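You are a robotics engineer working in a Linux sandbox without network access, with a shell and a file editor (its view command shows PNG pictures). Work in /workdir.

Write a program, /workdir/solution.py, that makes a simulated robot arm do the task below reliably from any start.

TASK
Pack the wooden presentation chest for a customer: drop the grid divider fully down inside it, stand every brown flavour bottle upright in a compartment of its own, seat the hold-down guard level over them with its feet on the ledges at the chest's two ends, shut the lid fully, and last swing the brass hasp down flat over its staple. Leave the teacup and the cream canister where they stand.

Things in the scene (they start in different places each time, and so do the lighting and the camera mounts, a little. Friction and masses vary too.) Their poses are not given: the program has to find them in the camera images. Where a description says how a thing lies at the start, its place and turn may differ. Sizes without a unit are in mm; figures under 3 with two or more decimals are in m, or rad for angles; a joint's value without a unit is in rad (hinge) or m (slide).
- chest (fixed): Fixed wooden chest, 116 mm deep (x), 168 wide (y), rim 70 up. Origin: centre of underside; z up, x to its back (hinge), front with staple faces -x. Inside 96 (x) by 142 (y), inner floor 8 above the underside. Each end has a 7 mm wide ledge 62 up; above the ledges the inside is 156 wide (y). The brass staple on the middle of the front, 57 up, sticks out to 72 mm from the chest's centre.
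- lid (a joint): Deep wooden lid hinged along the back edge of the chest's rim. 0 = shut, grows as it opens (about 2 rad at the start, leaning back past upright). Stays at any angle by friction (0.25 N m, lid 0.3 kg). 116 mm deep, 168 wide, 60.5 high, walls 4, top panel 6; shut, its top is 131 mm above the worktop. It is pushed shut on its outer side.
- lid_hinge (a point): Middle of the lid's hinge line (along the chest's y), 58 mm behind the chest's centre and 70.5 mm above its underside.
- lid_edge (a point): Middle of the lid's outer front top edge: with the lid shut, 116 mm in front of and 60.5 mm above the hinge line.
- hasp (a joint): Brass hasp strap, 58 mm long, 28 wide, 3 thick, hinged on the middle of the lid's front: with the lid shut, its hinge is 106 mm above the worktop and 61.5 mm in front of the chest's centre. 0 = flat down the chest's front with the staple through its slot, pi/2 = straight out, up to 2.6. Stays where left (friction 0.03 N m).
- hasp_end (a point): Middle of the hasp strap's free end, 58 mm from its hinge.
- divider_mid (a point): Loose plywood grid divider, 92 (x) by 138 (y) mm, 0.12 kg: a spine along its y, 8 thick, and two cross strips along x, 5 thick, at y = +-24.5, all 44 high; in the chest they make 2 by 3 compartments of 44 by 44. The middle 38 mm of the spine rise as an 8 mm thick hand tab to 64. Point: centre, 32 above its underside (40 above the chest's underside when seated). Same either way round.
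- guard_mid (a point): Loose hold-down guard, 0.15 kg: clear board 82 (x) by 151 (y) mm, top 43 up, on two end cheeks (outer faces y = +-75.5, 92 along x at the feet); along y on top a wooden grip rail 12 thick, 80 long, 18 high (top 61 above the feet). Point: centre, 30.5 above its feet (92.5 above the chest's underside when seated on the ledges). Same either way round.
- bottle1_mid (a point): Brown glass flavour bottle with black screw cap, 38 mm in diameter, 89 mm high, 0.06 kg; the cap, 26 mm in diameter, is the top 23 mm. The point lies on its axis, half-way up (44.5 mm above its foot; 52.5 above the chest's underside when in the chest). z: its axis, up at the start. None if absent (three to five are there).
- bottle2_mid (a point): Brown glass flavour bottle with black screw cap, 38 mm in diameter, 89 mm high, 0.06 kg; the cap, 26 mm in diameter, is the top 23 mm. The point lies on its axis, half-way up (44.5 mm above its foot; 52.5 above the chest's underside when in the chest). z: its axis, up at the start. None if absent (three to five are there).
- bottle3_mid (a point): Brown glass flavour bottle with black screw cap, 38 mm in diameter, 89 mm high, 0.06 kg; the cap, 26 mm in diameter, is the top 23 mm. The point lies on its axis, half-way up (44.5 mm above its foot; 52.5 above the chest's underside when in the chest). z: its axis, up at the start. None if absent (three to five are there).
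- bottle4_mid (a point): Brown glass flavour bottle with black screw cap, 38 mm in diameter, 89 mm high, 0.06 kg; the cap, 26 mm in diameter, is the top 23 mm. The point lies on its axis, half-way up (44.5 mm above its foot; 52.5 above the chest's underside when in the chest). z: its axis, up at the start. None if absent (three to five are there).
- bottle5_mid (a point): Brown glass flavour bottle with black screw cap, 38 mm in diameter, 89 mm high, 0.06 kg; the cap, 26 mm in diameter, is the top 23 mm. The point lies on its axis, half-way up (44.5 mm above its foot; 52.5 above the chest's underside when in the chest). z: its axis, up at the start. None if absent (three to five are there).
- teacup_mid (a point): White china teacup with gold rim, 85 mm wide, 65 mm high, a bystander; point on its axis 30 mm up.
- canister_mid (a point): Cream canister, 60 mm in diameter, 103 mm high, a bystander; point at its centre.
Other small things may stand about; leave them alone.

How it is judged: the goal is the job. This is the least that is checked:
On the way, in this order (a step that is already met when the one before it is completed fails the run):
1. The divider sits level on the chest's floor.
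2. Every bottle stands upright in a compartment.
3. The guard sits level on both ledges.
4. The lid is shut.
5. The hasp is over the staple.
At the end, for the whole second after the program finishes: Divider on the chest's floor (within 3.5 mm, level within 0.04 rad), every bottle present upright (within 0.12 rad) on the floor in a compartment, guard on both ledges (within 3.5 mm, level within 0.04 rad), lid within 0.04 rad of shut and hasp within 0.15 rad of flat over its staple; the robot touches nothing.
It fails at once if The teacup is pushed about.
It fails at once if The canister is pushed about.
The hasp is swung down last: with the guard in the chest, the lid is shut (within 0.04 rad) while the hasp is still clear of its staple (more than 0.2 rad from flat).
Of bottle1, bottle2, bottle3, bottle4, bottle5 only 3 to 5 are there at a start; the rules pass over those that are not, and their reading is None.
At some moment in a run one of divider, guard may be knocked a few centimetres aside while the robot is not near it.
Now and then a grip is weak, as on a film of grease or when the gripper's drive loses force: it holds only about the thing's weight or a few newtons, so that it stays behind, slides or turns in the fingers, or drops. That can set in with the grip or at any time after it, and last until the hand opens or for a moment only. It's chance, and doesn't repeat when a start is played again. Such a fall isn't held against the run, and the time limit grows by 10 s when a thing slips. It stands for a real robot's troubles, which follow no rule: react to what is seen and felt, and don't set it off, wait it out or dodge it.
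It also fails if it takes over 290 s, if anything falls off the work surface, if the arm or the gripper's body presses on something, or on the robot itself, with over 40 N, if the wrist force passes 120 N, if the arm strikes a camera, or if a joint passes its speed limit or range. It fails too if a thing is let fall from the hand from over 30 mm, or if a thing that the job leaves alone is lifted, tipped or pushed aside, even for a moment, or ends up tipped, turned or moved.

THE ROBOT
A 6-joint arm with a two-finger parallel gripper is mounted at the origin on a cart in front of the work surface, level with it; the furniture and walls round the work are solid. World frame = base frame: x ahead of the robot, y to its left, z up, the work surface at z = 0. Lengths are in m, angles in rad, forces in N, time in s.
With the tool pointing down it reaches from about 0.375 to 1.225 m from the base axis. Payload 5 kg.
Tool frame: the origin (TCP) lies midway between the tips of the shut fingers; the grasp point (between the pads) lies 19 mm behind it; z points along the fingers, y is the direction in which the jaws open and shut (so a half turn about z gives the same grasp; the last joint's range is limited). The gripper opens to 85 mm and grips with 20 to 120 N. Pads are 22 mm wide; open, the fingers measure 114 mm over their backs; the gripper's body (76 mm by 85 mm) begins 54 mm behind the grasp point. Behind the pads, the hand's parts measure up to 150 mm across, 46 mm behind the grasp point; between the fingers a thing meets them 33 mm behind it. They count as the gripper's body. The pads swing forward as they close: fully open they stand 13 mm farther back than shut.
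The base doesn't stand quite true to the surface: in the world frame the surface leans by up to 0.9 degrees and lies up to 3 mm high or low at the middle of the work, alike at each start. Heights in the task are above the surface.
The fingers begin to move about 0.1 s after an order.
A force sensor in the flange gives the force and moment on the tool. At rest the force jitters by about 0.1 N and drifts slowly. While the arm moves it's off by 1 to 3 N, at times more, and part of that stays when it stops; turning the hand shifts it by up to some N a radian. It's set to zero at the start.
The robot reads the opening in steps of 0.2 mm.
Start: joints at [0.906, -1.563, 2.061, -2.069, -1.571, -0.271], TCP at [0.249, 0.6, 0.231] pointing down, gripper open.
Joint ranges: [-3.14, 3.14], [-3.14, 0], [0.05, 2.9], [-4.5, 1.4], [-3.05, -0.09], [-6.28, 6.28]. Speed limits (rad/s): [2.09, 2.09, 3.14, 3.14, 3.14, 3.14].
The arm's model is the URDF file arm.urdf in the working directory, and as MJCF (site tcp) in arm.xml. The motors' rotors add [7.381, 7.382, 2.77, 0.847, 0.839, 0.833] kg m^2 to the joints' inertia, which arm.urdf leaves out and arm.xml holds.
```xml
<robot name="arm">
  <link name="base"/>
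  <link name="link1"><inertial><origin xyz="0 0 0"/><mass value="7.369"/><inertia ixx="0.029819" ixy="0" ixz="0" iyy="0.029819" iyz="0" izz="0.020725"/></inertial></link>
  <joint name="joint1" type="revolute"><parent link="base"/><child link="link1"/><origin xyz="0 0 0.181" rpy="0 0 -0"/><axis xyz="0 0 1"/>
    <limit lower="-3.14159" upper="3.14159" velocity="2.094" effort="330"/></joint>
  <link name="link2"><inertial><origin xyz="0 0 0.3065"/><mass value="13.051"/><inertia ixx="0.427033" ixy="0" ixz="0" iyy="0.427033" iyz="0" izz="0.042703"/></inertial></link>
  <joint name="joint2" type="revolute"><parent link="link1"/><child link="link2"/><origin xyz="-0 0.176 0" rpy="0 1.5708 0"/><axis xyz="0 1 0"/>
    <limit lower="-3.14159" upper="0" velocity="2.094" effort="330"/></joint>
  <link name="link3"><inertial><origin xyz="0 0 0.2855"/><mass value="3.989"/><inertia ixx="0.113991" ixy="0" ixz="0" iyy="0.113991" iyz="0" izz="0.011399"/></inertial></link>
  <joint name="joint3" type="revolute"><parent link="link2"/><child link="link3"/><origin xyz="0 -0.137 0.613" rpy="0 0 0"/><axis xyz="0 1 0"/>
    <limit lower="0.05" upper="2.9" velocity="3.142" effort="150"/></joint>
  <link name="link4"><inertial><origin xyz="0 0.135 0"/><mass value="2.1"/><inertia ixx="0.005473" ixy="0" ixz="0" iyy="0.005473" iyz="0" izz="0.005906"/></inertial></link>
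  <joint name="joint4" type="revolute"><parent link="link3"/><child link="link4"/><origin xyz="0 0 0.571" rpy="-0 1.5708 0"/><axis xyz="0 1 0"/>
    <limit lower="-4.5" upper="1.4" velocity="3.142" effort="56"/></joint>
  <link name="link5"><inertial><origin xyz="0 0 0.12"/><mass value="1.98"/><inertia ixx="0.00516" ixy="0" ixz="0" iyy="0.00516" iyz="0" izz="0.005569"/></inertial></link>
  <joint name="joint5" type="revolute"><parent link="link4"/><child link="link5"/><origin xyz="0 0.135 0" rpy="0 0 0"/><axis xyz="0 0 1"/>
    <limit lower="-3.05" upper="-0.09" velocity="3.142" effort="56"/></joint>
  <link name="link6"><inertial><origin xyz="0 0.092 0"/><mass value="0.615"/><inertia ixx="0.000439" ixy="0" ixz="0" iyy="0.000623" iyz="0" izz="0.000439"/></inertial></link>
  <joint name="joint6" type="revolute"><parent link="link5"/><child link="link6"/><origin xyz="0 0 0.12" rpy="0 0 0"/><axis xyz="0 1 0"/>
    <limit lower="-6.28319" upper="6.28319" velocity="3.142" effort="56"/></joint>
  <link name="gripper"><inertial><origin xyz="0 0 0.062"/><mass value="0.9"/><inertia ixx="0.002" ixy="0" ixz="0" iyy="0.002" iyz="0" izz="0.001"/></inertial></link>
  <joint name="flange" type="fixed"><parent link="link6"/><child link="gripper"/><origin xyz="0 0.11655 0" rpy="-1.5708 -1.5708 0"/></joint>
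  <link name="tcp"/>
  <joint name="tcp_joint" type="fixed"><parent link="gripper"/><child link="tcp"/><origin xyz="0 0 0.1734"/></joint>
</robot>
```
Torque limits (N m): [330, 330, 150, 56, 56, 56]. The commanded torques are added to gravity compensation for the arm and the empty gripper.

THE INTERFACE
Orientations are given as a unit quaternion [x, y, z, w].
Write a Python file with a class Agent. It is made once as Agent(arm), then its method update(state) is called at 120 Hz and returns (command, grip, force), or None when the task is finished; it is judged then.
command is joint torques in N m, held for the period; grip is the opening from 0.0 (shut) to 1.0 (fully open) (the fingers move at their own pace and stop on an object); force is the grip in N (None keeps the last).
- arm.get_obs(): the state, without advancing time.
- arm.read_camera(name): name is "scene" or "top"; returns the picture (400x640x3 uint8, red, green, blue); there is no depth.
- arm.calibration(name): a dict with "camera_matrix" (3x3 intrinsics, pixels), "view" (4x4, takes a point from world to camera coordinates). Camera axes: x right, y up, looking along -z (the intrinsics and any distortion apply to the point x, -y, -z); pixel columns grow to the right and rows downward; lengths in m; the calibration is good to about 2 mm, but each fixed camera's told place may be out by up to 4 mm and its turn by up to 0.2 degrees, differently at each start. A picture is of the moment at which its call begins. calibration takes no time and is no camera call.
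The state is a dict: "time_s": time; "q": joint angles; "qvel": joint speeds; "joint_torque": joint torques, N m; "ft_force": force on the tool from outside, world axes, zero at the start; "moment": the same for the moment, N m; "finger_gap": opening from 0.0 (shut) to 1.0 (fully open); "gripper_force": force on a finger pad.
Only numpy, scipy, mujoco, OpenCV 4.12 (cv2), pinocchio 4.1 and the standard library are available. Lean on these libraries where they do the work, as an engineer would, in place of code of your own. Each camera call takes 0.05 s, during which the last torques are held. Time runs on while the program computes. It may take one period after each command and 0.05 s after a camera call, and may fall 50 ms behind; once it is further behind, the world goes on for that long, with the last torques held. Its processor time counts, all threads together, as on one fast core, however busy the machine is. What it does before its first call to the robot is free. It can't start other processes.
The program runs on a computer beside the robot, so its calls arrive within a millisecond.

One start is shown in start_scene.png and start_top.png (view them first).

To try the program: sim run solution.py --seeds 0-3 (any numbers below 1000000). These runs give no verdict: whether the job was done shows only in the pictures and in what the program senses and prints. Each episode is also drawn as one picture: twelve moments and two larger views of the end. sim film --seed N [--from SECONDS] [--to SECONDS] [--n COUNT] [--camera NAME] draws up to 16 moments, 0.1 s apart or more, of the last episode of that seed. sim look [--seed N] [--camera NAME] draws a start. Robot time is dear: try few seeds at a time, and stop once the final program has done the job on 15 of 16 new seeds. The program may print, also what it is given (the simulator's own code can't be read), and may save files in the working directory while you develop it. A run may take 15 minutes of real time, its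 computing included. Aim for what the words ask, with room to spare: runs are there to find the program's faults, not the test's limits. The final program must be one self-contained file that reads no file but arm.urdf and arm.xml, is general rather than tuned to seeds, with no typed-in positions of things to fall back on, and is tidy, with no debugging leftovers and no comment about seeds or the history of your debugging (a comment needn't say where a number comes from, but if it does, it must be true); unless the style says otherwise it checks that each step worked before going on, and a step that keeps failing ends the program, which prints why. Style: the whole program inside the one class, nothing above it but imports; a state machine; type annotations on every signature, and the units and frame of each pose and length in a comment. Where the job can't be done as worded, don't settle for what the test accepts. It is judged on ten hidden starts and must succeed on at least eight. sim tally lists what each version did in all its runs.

View /workdir/start_scene.png

View /workdir/start_top.png

```bash
cd /workdir; ls -la; cat arm.xml; sim --help; nproc; python3 --version
```

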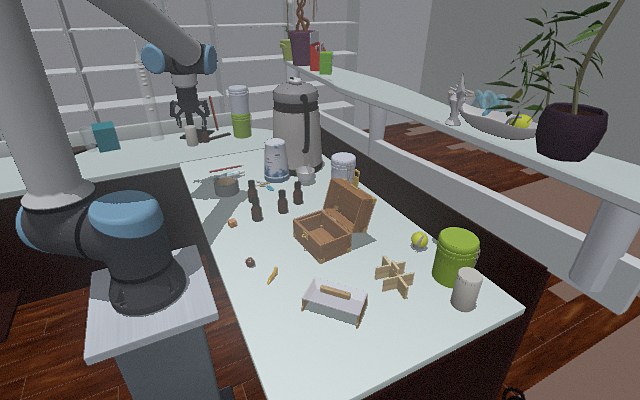

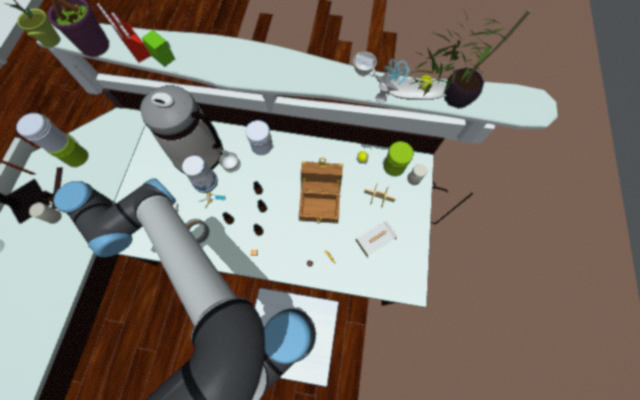

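```text
total 832
drwxr-xr-x  3 agent agent   4096 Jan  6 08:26 .
drwxr-xr-x 23 root  root    4096 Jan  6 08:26 ..
-rw-r--r--  1 agent agent   2861 Jan  1  1970 arm.urdf
-rw-r--r--  1 agent agent   1916 Jan  1  1970 arm.xml
drwxr-xr-x  2 agent agent   4096 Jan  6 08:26 pics
-rw-r--r--  1 agent agent 460164 Jan  1  1970 start_scene.png
-rw-r--r--  1 agent agent 364856 Jan  1  1970 start_top.png
<mujoco model="arm">
  <compiler angle="radian" eulerseq="XYZ"/>
  <worldbody>
    <body name="link1" pos="0 0 0.181" euler="0 0 -0">
      <joint name="joint1" axis="0 0 1" range="-3.14159 3.14159" armature="7.38"/>
      <inertial pos="0 0 0" mass="7.369" fullinertia="0.029819 0.029819 0.020725 0 0 0"/>
      <body name="link2" pos="-0 0.176 0" euler="0 1.5708 0">
        <joint name="joint2" axis="0 1 0" range="-3.14159 0" armature="7.38"/>
        <inertial pos="0 0 0.3065" mass="13.051" fullinertia="0.427033 0.427033 0.042703 0 0 0"/>
        <body name="link3" pos="0 -0.137 0.613" euler="0 0 0">
          <joint name="joint3" axis="0 1 0" range="0.05 2.9" armature="2.77"/>
          <inertial pos="0 0 0.2855" mass="3.989" fullinertia="0.113991 0.113991 0.011399 0 0 0"/>
          <body name="link4" pos="0 0 0.571" euler="-0 1.5708 0">
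            <joint name="joint4" axis="0 1 0" range="-4.5 1.4" armature="0.847"/>
            <inertial pos="0 0.135 0" mass="2.1" fullinertia="0.005473 0.005473 0.005906 0 0 0"/>
            <body name="link5" pos="0 0.135 0" euler="0 0 0">
              <joint name="joint5" axis="0 0 1" range="-3.05 -0.09" armature="0.839"/>
              <inertial pos="0 0 0.12" mass="1.98" fullinertia="0.00516 0.00516 0.005569 0 0 0"/>
              <body name="link6" pos="0 0 0.12" euler="0 0 0">
                <joint name="joint6" axis="0 1 0" range="-6.28319 6.28319" armature="0.833"/>
                <inertial pos="0 0.092 0" mass="0.615" fullinertia="0.000439 0.000623 0.000439 0 0 0"/>
                <body name="gripper" pos="0 0.11655 0" euler="-1.5708 -1.5708 0">
                  <inertial pos="0 0 0.062" mass="0.9" diaginertia="0.002 0.002 0.001"/>
                  <site name="tcp" pos="0 0 0.1734"/>
                </body>
              </body>
            </body>
          </body>
        </body>
      </body>
    </body>
  </worldbody>
</mujoco>usage: sim [-h] {run,look,film,tally} ...

positional arguments:
  {run,look,film,tally}

options:
  -h, --help            show this help message and exit
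4
Python 3.13.15
```

```bash
cd /workdir; sim run --help; sim look --help; sim film --help; sim tally --help; ls pics; python3 -c "
import cv2
for n in ['scene','top']:
    a=cv2.imread(f'start_{n}.png'); print(a.shape)
a=cv2.imread('start_scene.png')[150:340,200:500]; cv2.imwrite('pics/a.png',cv2.resize(a,None,fx=5,fy=5,interpolation=cv2.INTER_CUBIC))
a=cv2.imread('start_top.png')[110:290,170:450]; cv2.imwrite('pics/b.png',cv2.resize(a,None,fx=5,fy=5,interpolation=cv2.INTER_CUBIC))
"; pip list 2>/dev/null
```

View /workdir/pics/a.png

View /workdir/pics/b.png

```text
usage: sim run [-h] [--seeds SEEDS] [--film] program

positional arguments:
  program

options:
  -h, --help     show this help message and exit
  --seeds SEEDS
  --film
usage: sim look [-h] [--seed SEED] [--camera CAMERA]

options:
  -h, --help       show this help message and exit
  --seed SEED
  --camera CAMERA
usage: sim film [-h] [--seed SEED] [--from START] [--to STOP] [--n N]
                [--camera CAMERA]

options:
  -h, --help       show this help message and exit
  --seed SEED
  --from START
  --to STOP
  --n N
  --camera CAMERA
usage: sim tally [-h] [program]

positional arguments:
  program

options:
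  -h, --help  show this help message and exit
(400, 640, 3)
(400, 640, 3)
```

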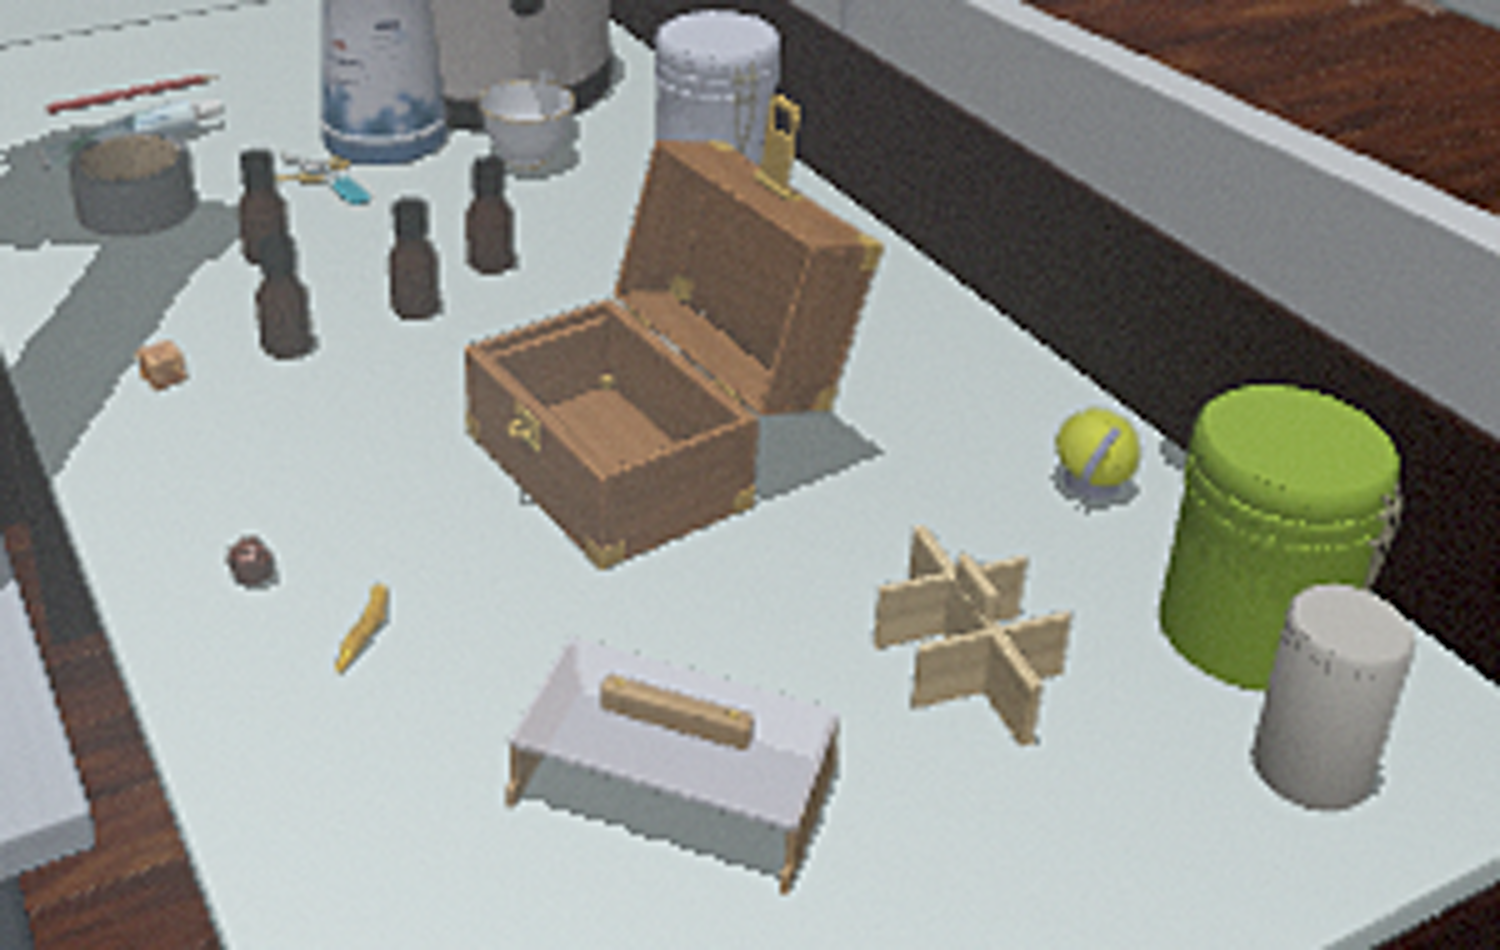

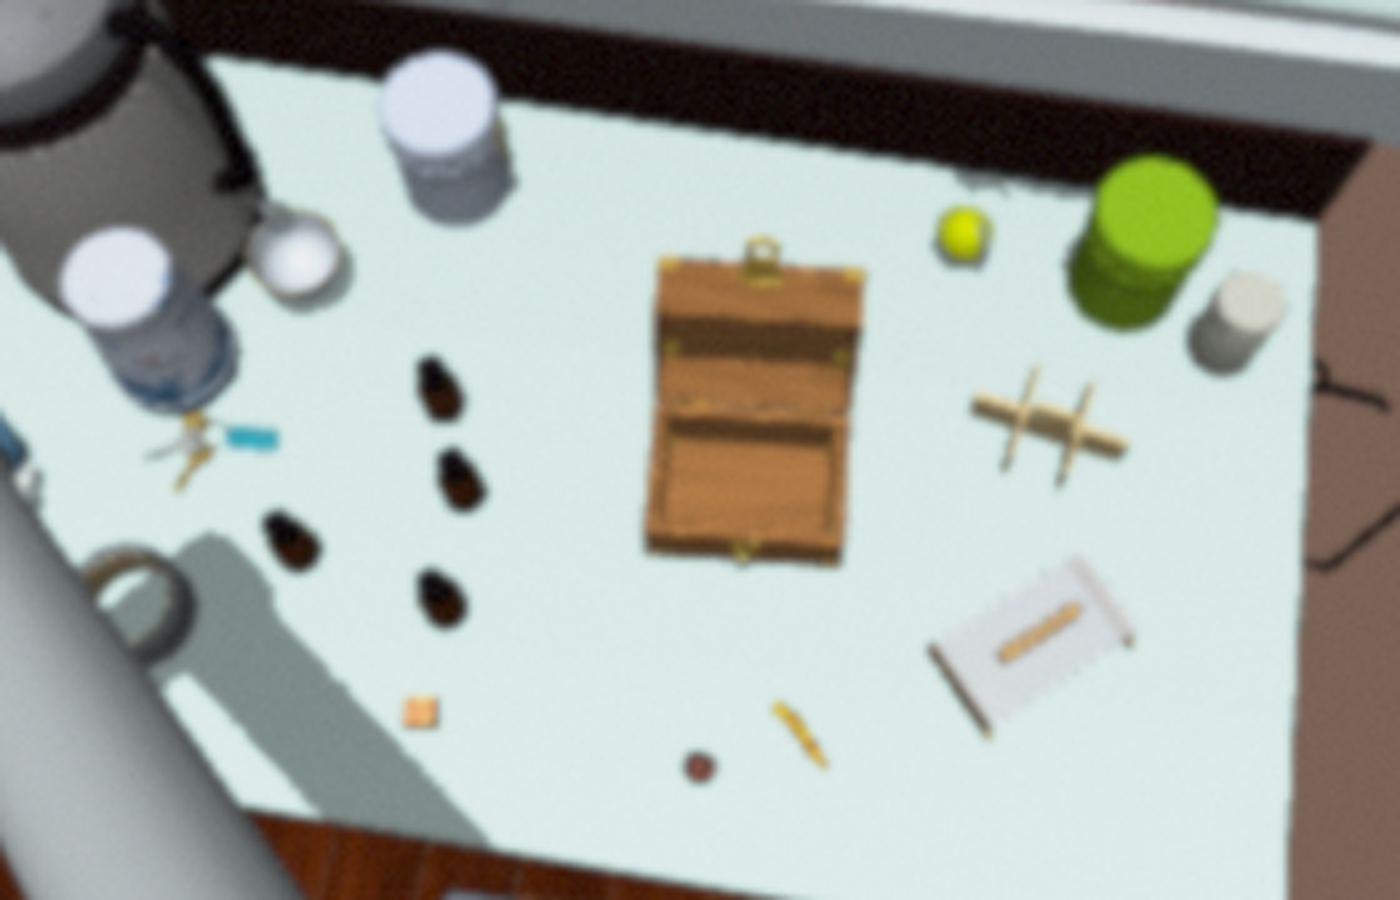

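```bash
cd /workdir; mkdir -p data; cat > grab.py <<'E'
import numpy as np, pickle, os, time
class Agent:
    def __init__(s, arm):
        s.arm=arm
        d={}
        for n in ['scene','top']:
            d[n+'_cal']=arm.calibration(n)
        d['obs']=arm.get_obs()
        for n in ['scene','top']:
            d[n]=[arm.read_camera(n) for _ in range(2)]
        d['obs2']=arm.get_obs()
        print({k:v for k,v in d.items() if 'cal' in k or 'obs' in k})
        pickle.dump(d,open(f'data/g_{time.time_ns()}.pkl','wb'))
    def update(s,st): return None
E
time sim run grab.py --seeds 0-1; ls data pics; sim tally
```

```bash
cd /workdir; time sim look --seed 2; sim look --seed 2 --camera foo; ls pics
```

```text
seed 0: ran (1.5 s)
  peaks (forces smoothed over 0.04 s; joint_speed as a share of its limit): {'wrist_N': 0.38, 'joint_speed': 0.0}
  printed:
    {'scene_cal': {'camera_matrix': array([[347.36124287,   0.        , 318.33699599],
           [  0.        , 347.36124287, 197.6433598 ],
           [  0.        ,   0.        ,   1.        ]]), 'view': array([[ 0.89374248, -0.44777565, -0.02685783, -0.45871261],
           [ 0.2339877 ,  0.41427366,  0.87956074, -0.24361064],
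           [-0.38271939, -0.7923852 ,  0.47502796, -0.96024234],
           [ 0.        ,  0.        ,  0.        ,  1.        ]])}, 'top_cal': {'camera_matrix': array([[337.56623075,   0.        , 315.47371652],
           [  0.        , 337.56623075, 195.48406127],
           [  0.        ,   0.        ,   1.        ]]), 'view': array([[ 0.1440544 , -0.98955797, -0.00483357, -0.07018907],
           [ 0.91877324,  0.13193245,  0.37208811, -0.54681934],
           [-0.36756505, -0.05804188,  0.92818483, -1.26060167],
           [ 0.        ,  0.        ,  0.        ,  1.        ]])}, 'obs': {'time_s': 0.0, 'q': array([ 0.90599341, -1.56291278,  2.06204366, -2.06851874, -1.5707997 ,
           -0.27101196]), 'qvel': array([ 0.00163172, -0.00094084, -0.00328935, -0.00135446, -0.00271071,
           -0.00010747]), 'joint_torque': array([ 2.35447132e-01, -4.28156606e+01, -4.12403085e+01, -4.10672960e+00,
           -5.55967408e-03,  4.91426653e-03]), 'ft_force': array([0., 0., 0.]), 'moment': array([-6.15304141e-05, -8.65752584e-04,  5.23702742e-04]), 'gripper_force': 0.0, 'finger_gap': 1.0004683840749415}, 'obs2': {'time_s': 0.2, 'q': array([ 0.90599897, -1.56290461,  2.06203023, -2.06852474, -1.57079844,
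           -0.27100129]), 'qvel': array([ 0.00210371, -0.00339543,  0.00126082,  0.0002747 ,  0.00124574,
           -0.00145256]), 'joint_torque': array([ 2.26632762e-01, -4.28601340e+01, -4.12403153e+01, -4.08996921e+00,
            1.80372526e-02, -4.03536091e-04]), 'ft_force': array([-0.20823386, -0.04417602, -0.20659086]), 'moment': array([-0.00430375,  0.00035595,  0.0145975 ]), 'gripper_force': 0.0, 'finger_gap': 1.0004683840749415}}
seed 1: ran (1.5 s)
  peaks (forces smoothed over 0.04 s; joint_speed as a share of its limit): {'wrist_N': 0.38, 'joint_speed': 0.0}
  printed:
    {'scene_cal': {'camera_matrix': array([[347.36124287,   0.        , 318.33699599],
           [  0.        , 347.36124287, 197.6433598 ],
           [  0.        ,   0.        ,   1.        ]]), 'view': array([[ 0.89258741, -0.45087059, -0.00185086, -0.48335902],
           [ 0.2160737 ,  0.42415043,  0.87943651, -0.24824591],
           [-0.39572702, -0.78537388,  0.4760126 , -0.93580576],
           [ 0.        ,  0.        ,  0.        ,  1.        ]])}, 'top_cal': {'camera_matrix': array([[337.56623075,   0.        , 315.47371652],
           [  0.        , 337.56623075, 195.48406127],
           [  0.        ,   0.        ,   1.        ]]), 'view': array([[ 0.10723988, -0.99410153, -0.01617894, -0.06476629],
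           [ 0.93235775,  0.09490153,  0.34885917, -0.51818637],
           [-0.34526603, -0.05249617,  0.9370355 , -1.27049217],
           [ 0.        ,  0.        ,  0.        ,  1.        ]])}, 'obs': {'time_s': 0.0, 'q': array([ 0.90599895, -1.5629077 ,  2.06203593, -2.06852427, -1.57079813,
           -0.27099729]), 'qvel': array([-0.00061061,  0.00063984, -0.0028111 , -0.00013988,  0.00352898,
            0.00272183]), 'joint_torque': array([ 2.38093334e-01, -4.28316621e+01, -4.12342689e+01, -4.10491740e+00,
            7.92478326e-03,  1.13967381e-02]), 'ft_force': array([0., 0., 0.]), 'moment': array([0.01003456, 0.00668932, 0.00378113]), 'gripper_force': 0.0, 'finger_gap': 1.0004683840749415}, 'obs2': {'time_s': 0.2, 'q': array([ 0.90599836, -1.56289588,  2.06203144, -2.06852126, -1.57079144,
           -0.27099619]), 'qvel': array([ 0.00142841, -0.00187995, -0.00112725,  0.00261429,  0.00315238,
           -0.00159082]), 'joint_torque': array([ 2.25202113e-01, -4.28332116e+01, -4.12198671e+01, -4.10050560e+00,
           -2.33939402e-04, -9.13832432e-03]), 'ft_force': array([-0.06586688, -0.05603642, -0.15885728]), 'moment': array([0.00600347, 0.00928062, 0.00148926]), 'gripper_force': 0.0, 'finger_gap': 1.0004683840749415}}
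2 run
data:
g_1799224026505236978.pkl
g_1799224026537749281.pkl

pics:
a.png
b.png
version 1, grab.py: 2 runs, on seeds 0-1; peak wrist force 0 N, highest fall 0 mm, largest shift of a thing to be left alone 0 mm
The program as it stands hasn't run.

real	0m4.138s
user	0m0.011s
sys	0m0.011s
```

```text
picture: /workdir/pics/look_1.png
a.png
b.png
look_1.png

real	0m1.575s
user	0m0.017s
sys	0m0.004s
refused: cameras: scene, top
```

View /workdir/pics/look_1.png

```bash
cd /workdir; for s in 2 3 4 5 6 7 8 9 10 11 12 13; do sim look --seed $s --camera top; done; ls pics; python3 -c "
import cv2; print(cv2.imread('pics/look_1.png').shape,cv2.imread('pics/look_2.png').shape)"
```

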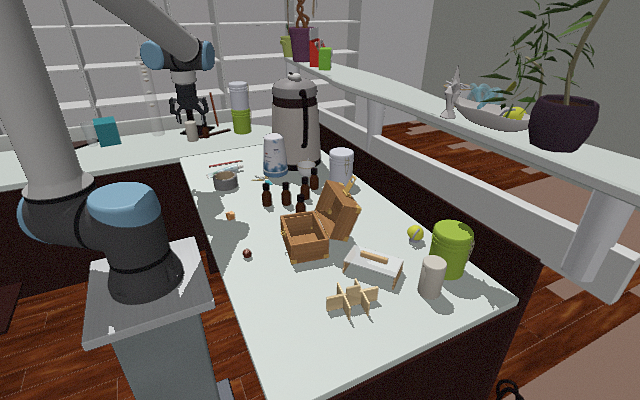

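```text
picture: /workdir/pics/look_3.png
picture: /workdir/pics/look_4.png
picture: /workdir/pics/look_5.png
picture: /workdir/pics/look_6.png
picture: /workdir/pics/look_7.png
picture: /workdir/pics/look_8.png
picture: /workdir/pics/look_9.png
picture: /workdir/pics/look_10.png
picture: /workdir/pics/look_11.png
picture: /workdir/pics/look_12.png
picture: /workdir/pics/look_13.png
picture: /workdir/pics/look_14.png
a.png
b.png
look_1.png
look_10.png
look_11.png
look_12.png
look_13.png
look_14.png
look_3.png
look_4.png
look_5.png
look_6.png
look_7.png
look_8.png
look_9.png
[ WARN:0@0.013] global loadsave.cpp:275 findDecoder imread_('pics/look_2.png'): can't open/read file: check file path/integrity
Traceback (most recent call last):
  File "<string>", line 2, in <module>
    import cv2; print(cv2.imread('pics/look_1.png').shape,cv2.imread('pics/look_2.png').shape)
                                                          ^^^^^^^^^^^^^^^^^^^^^^^^^^^^^^^^^^^
AttributeError: 'NoneType' object has no attribute 'shape'
```

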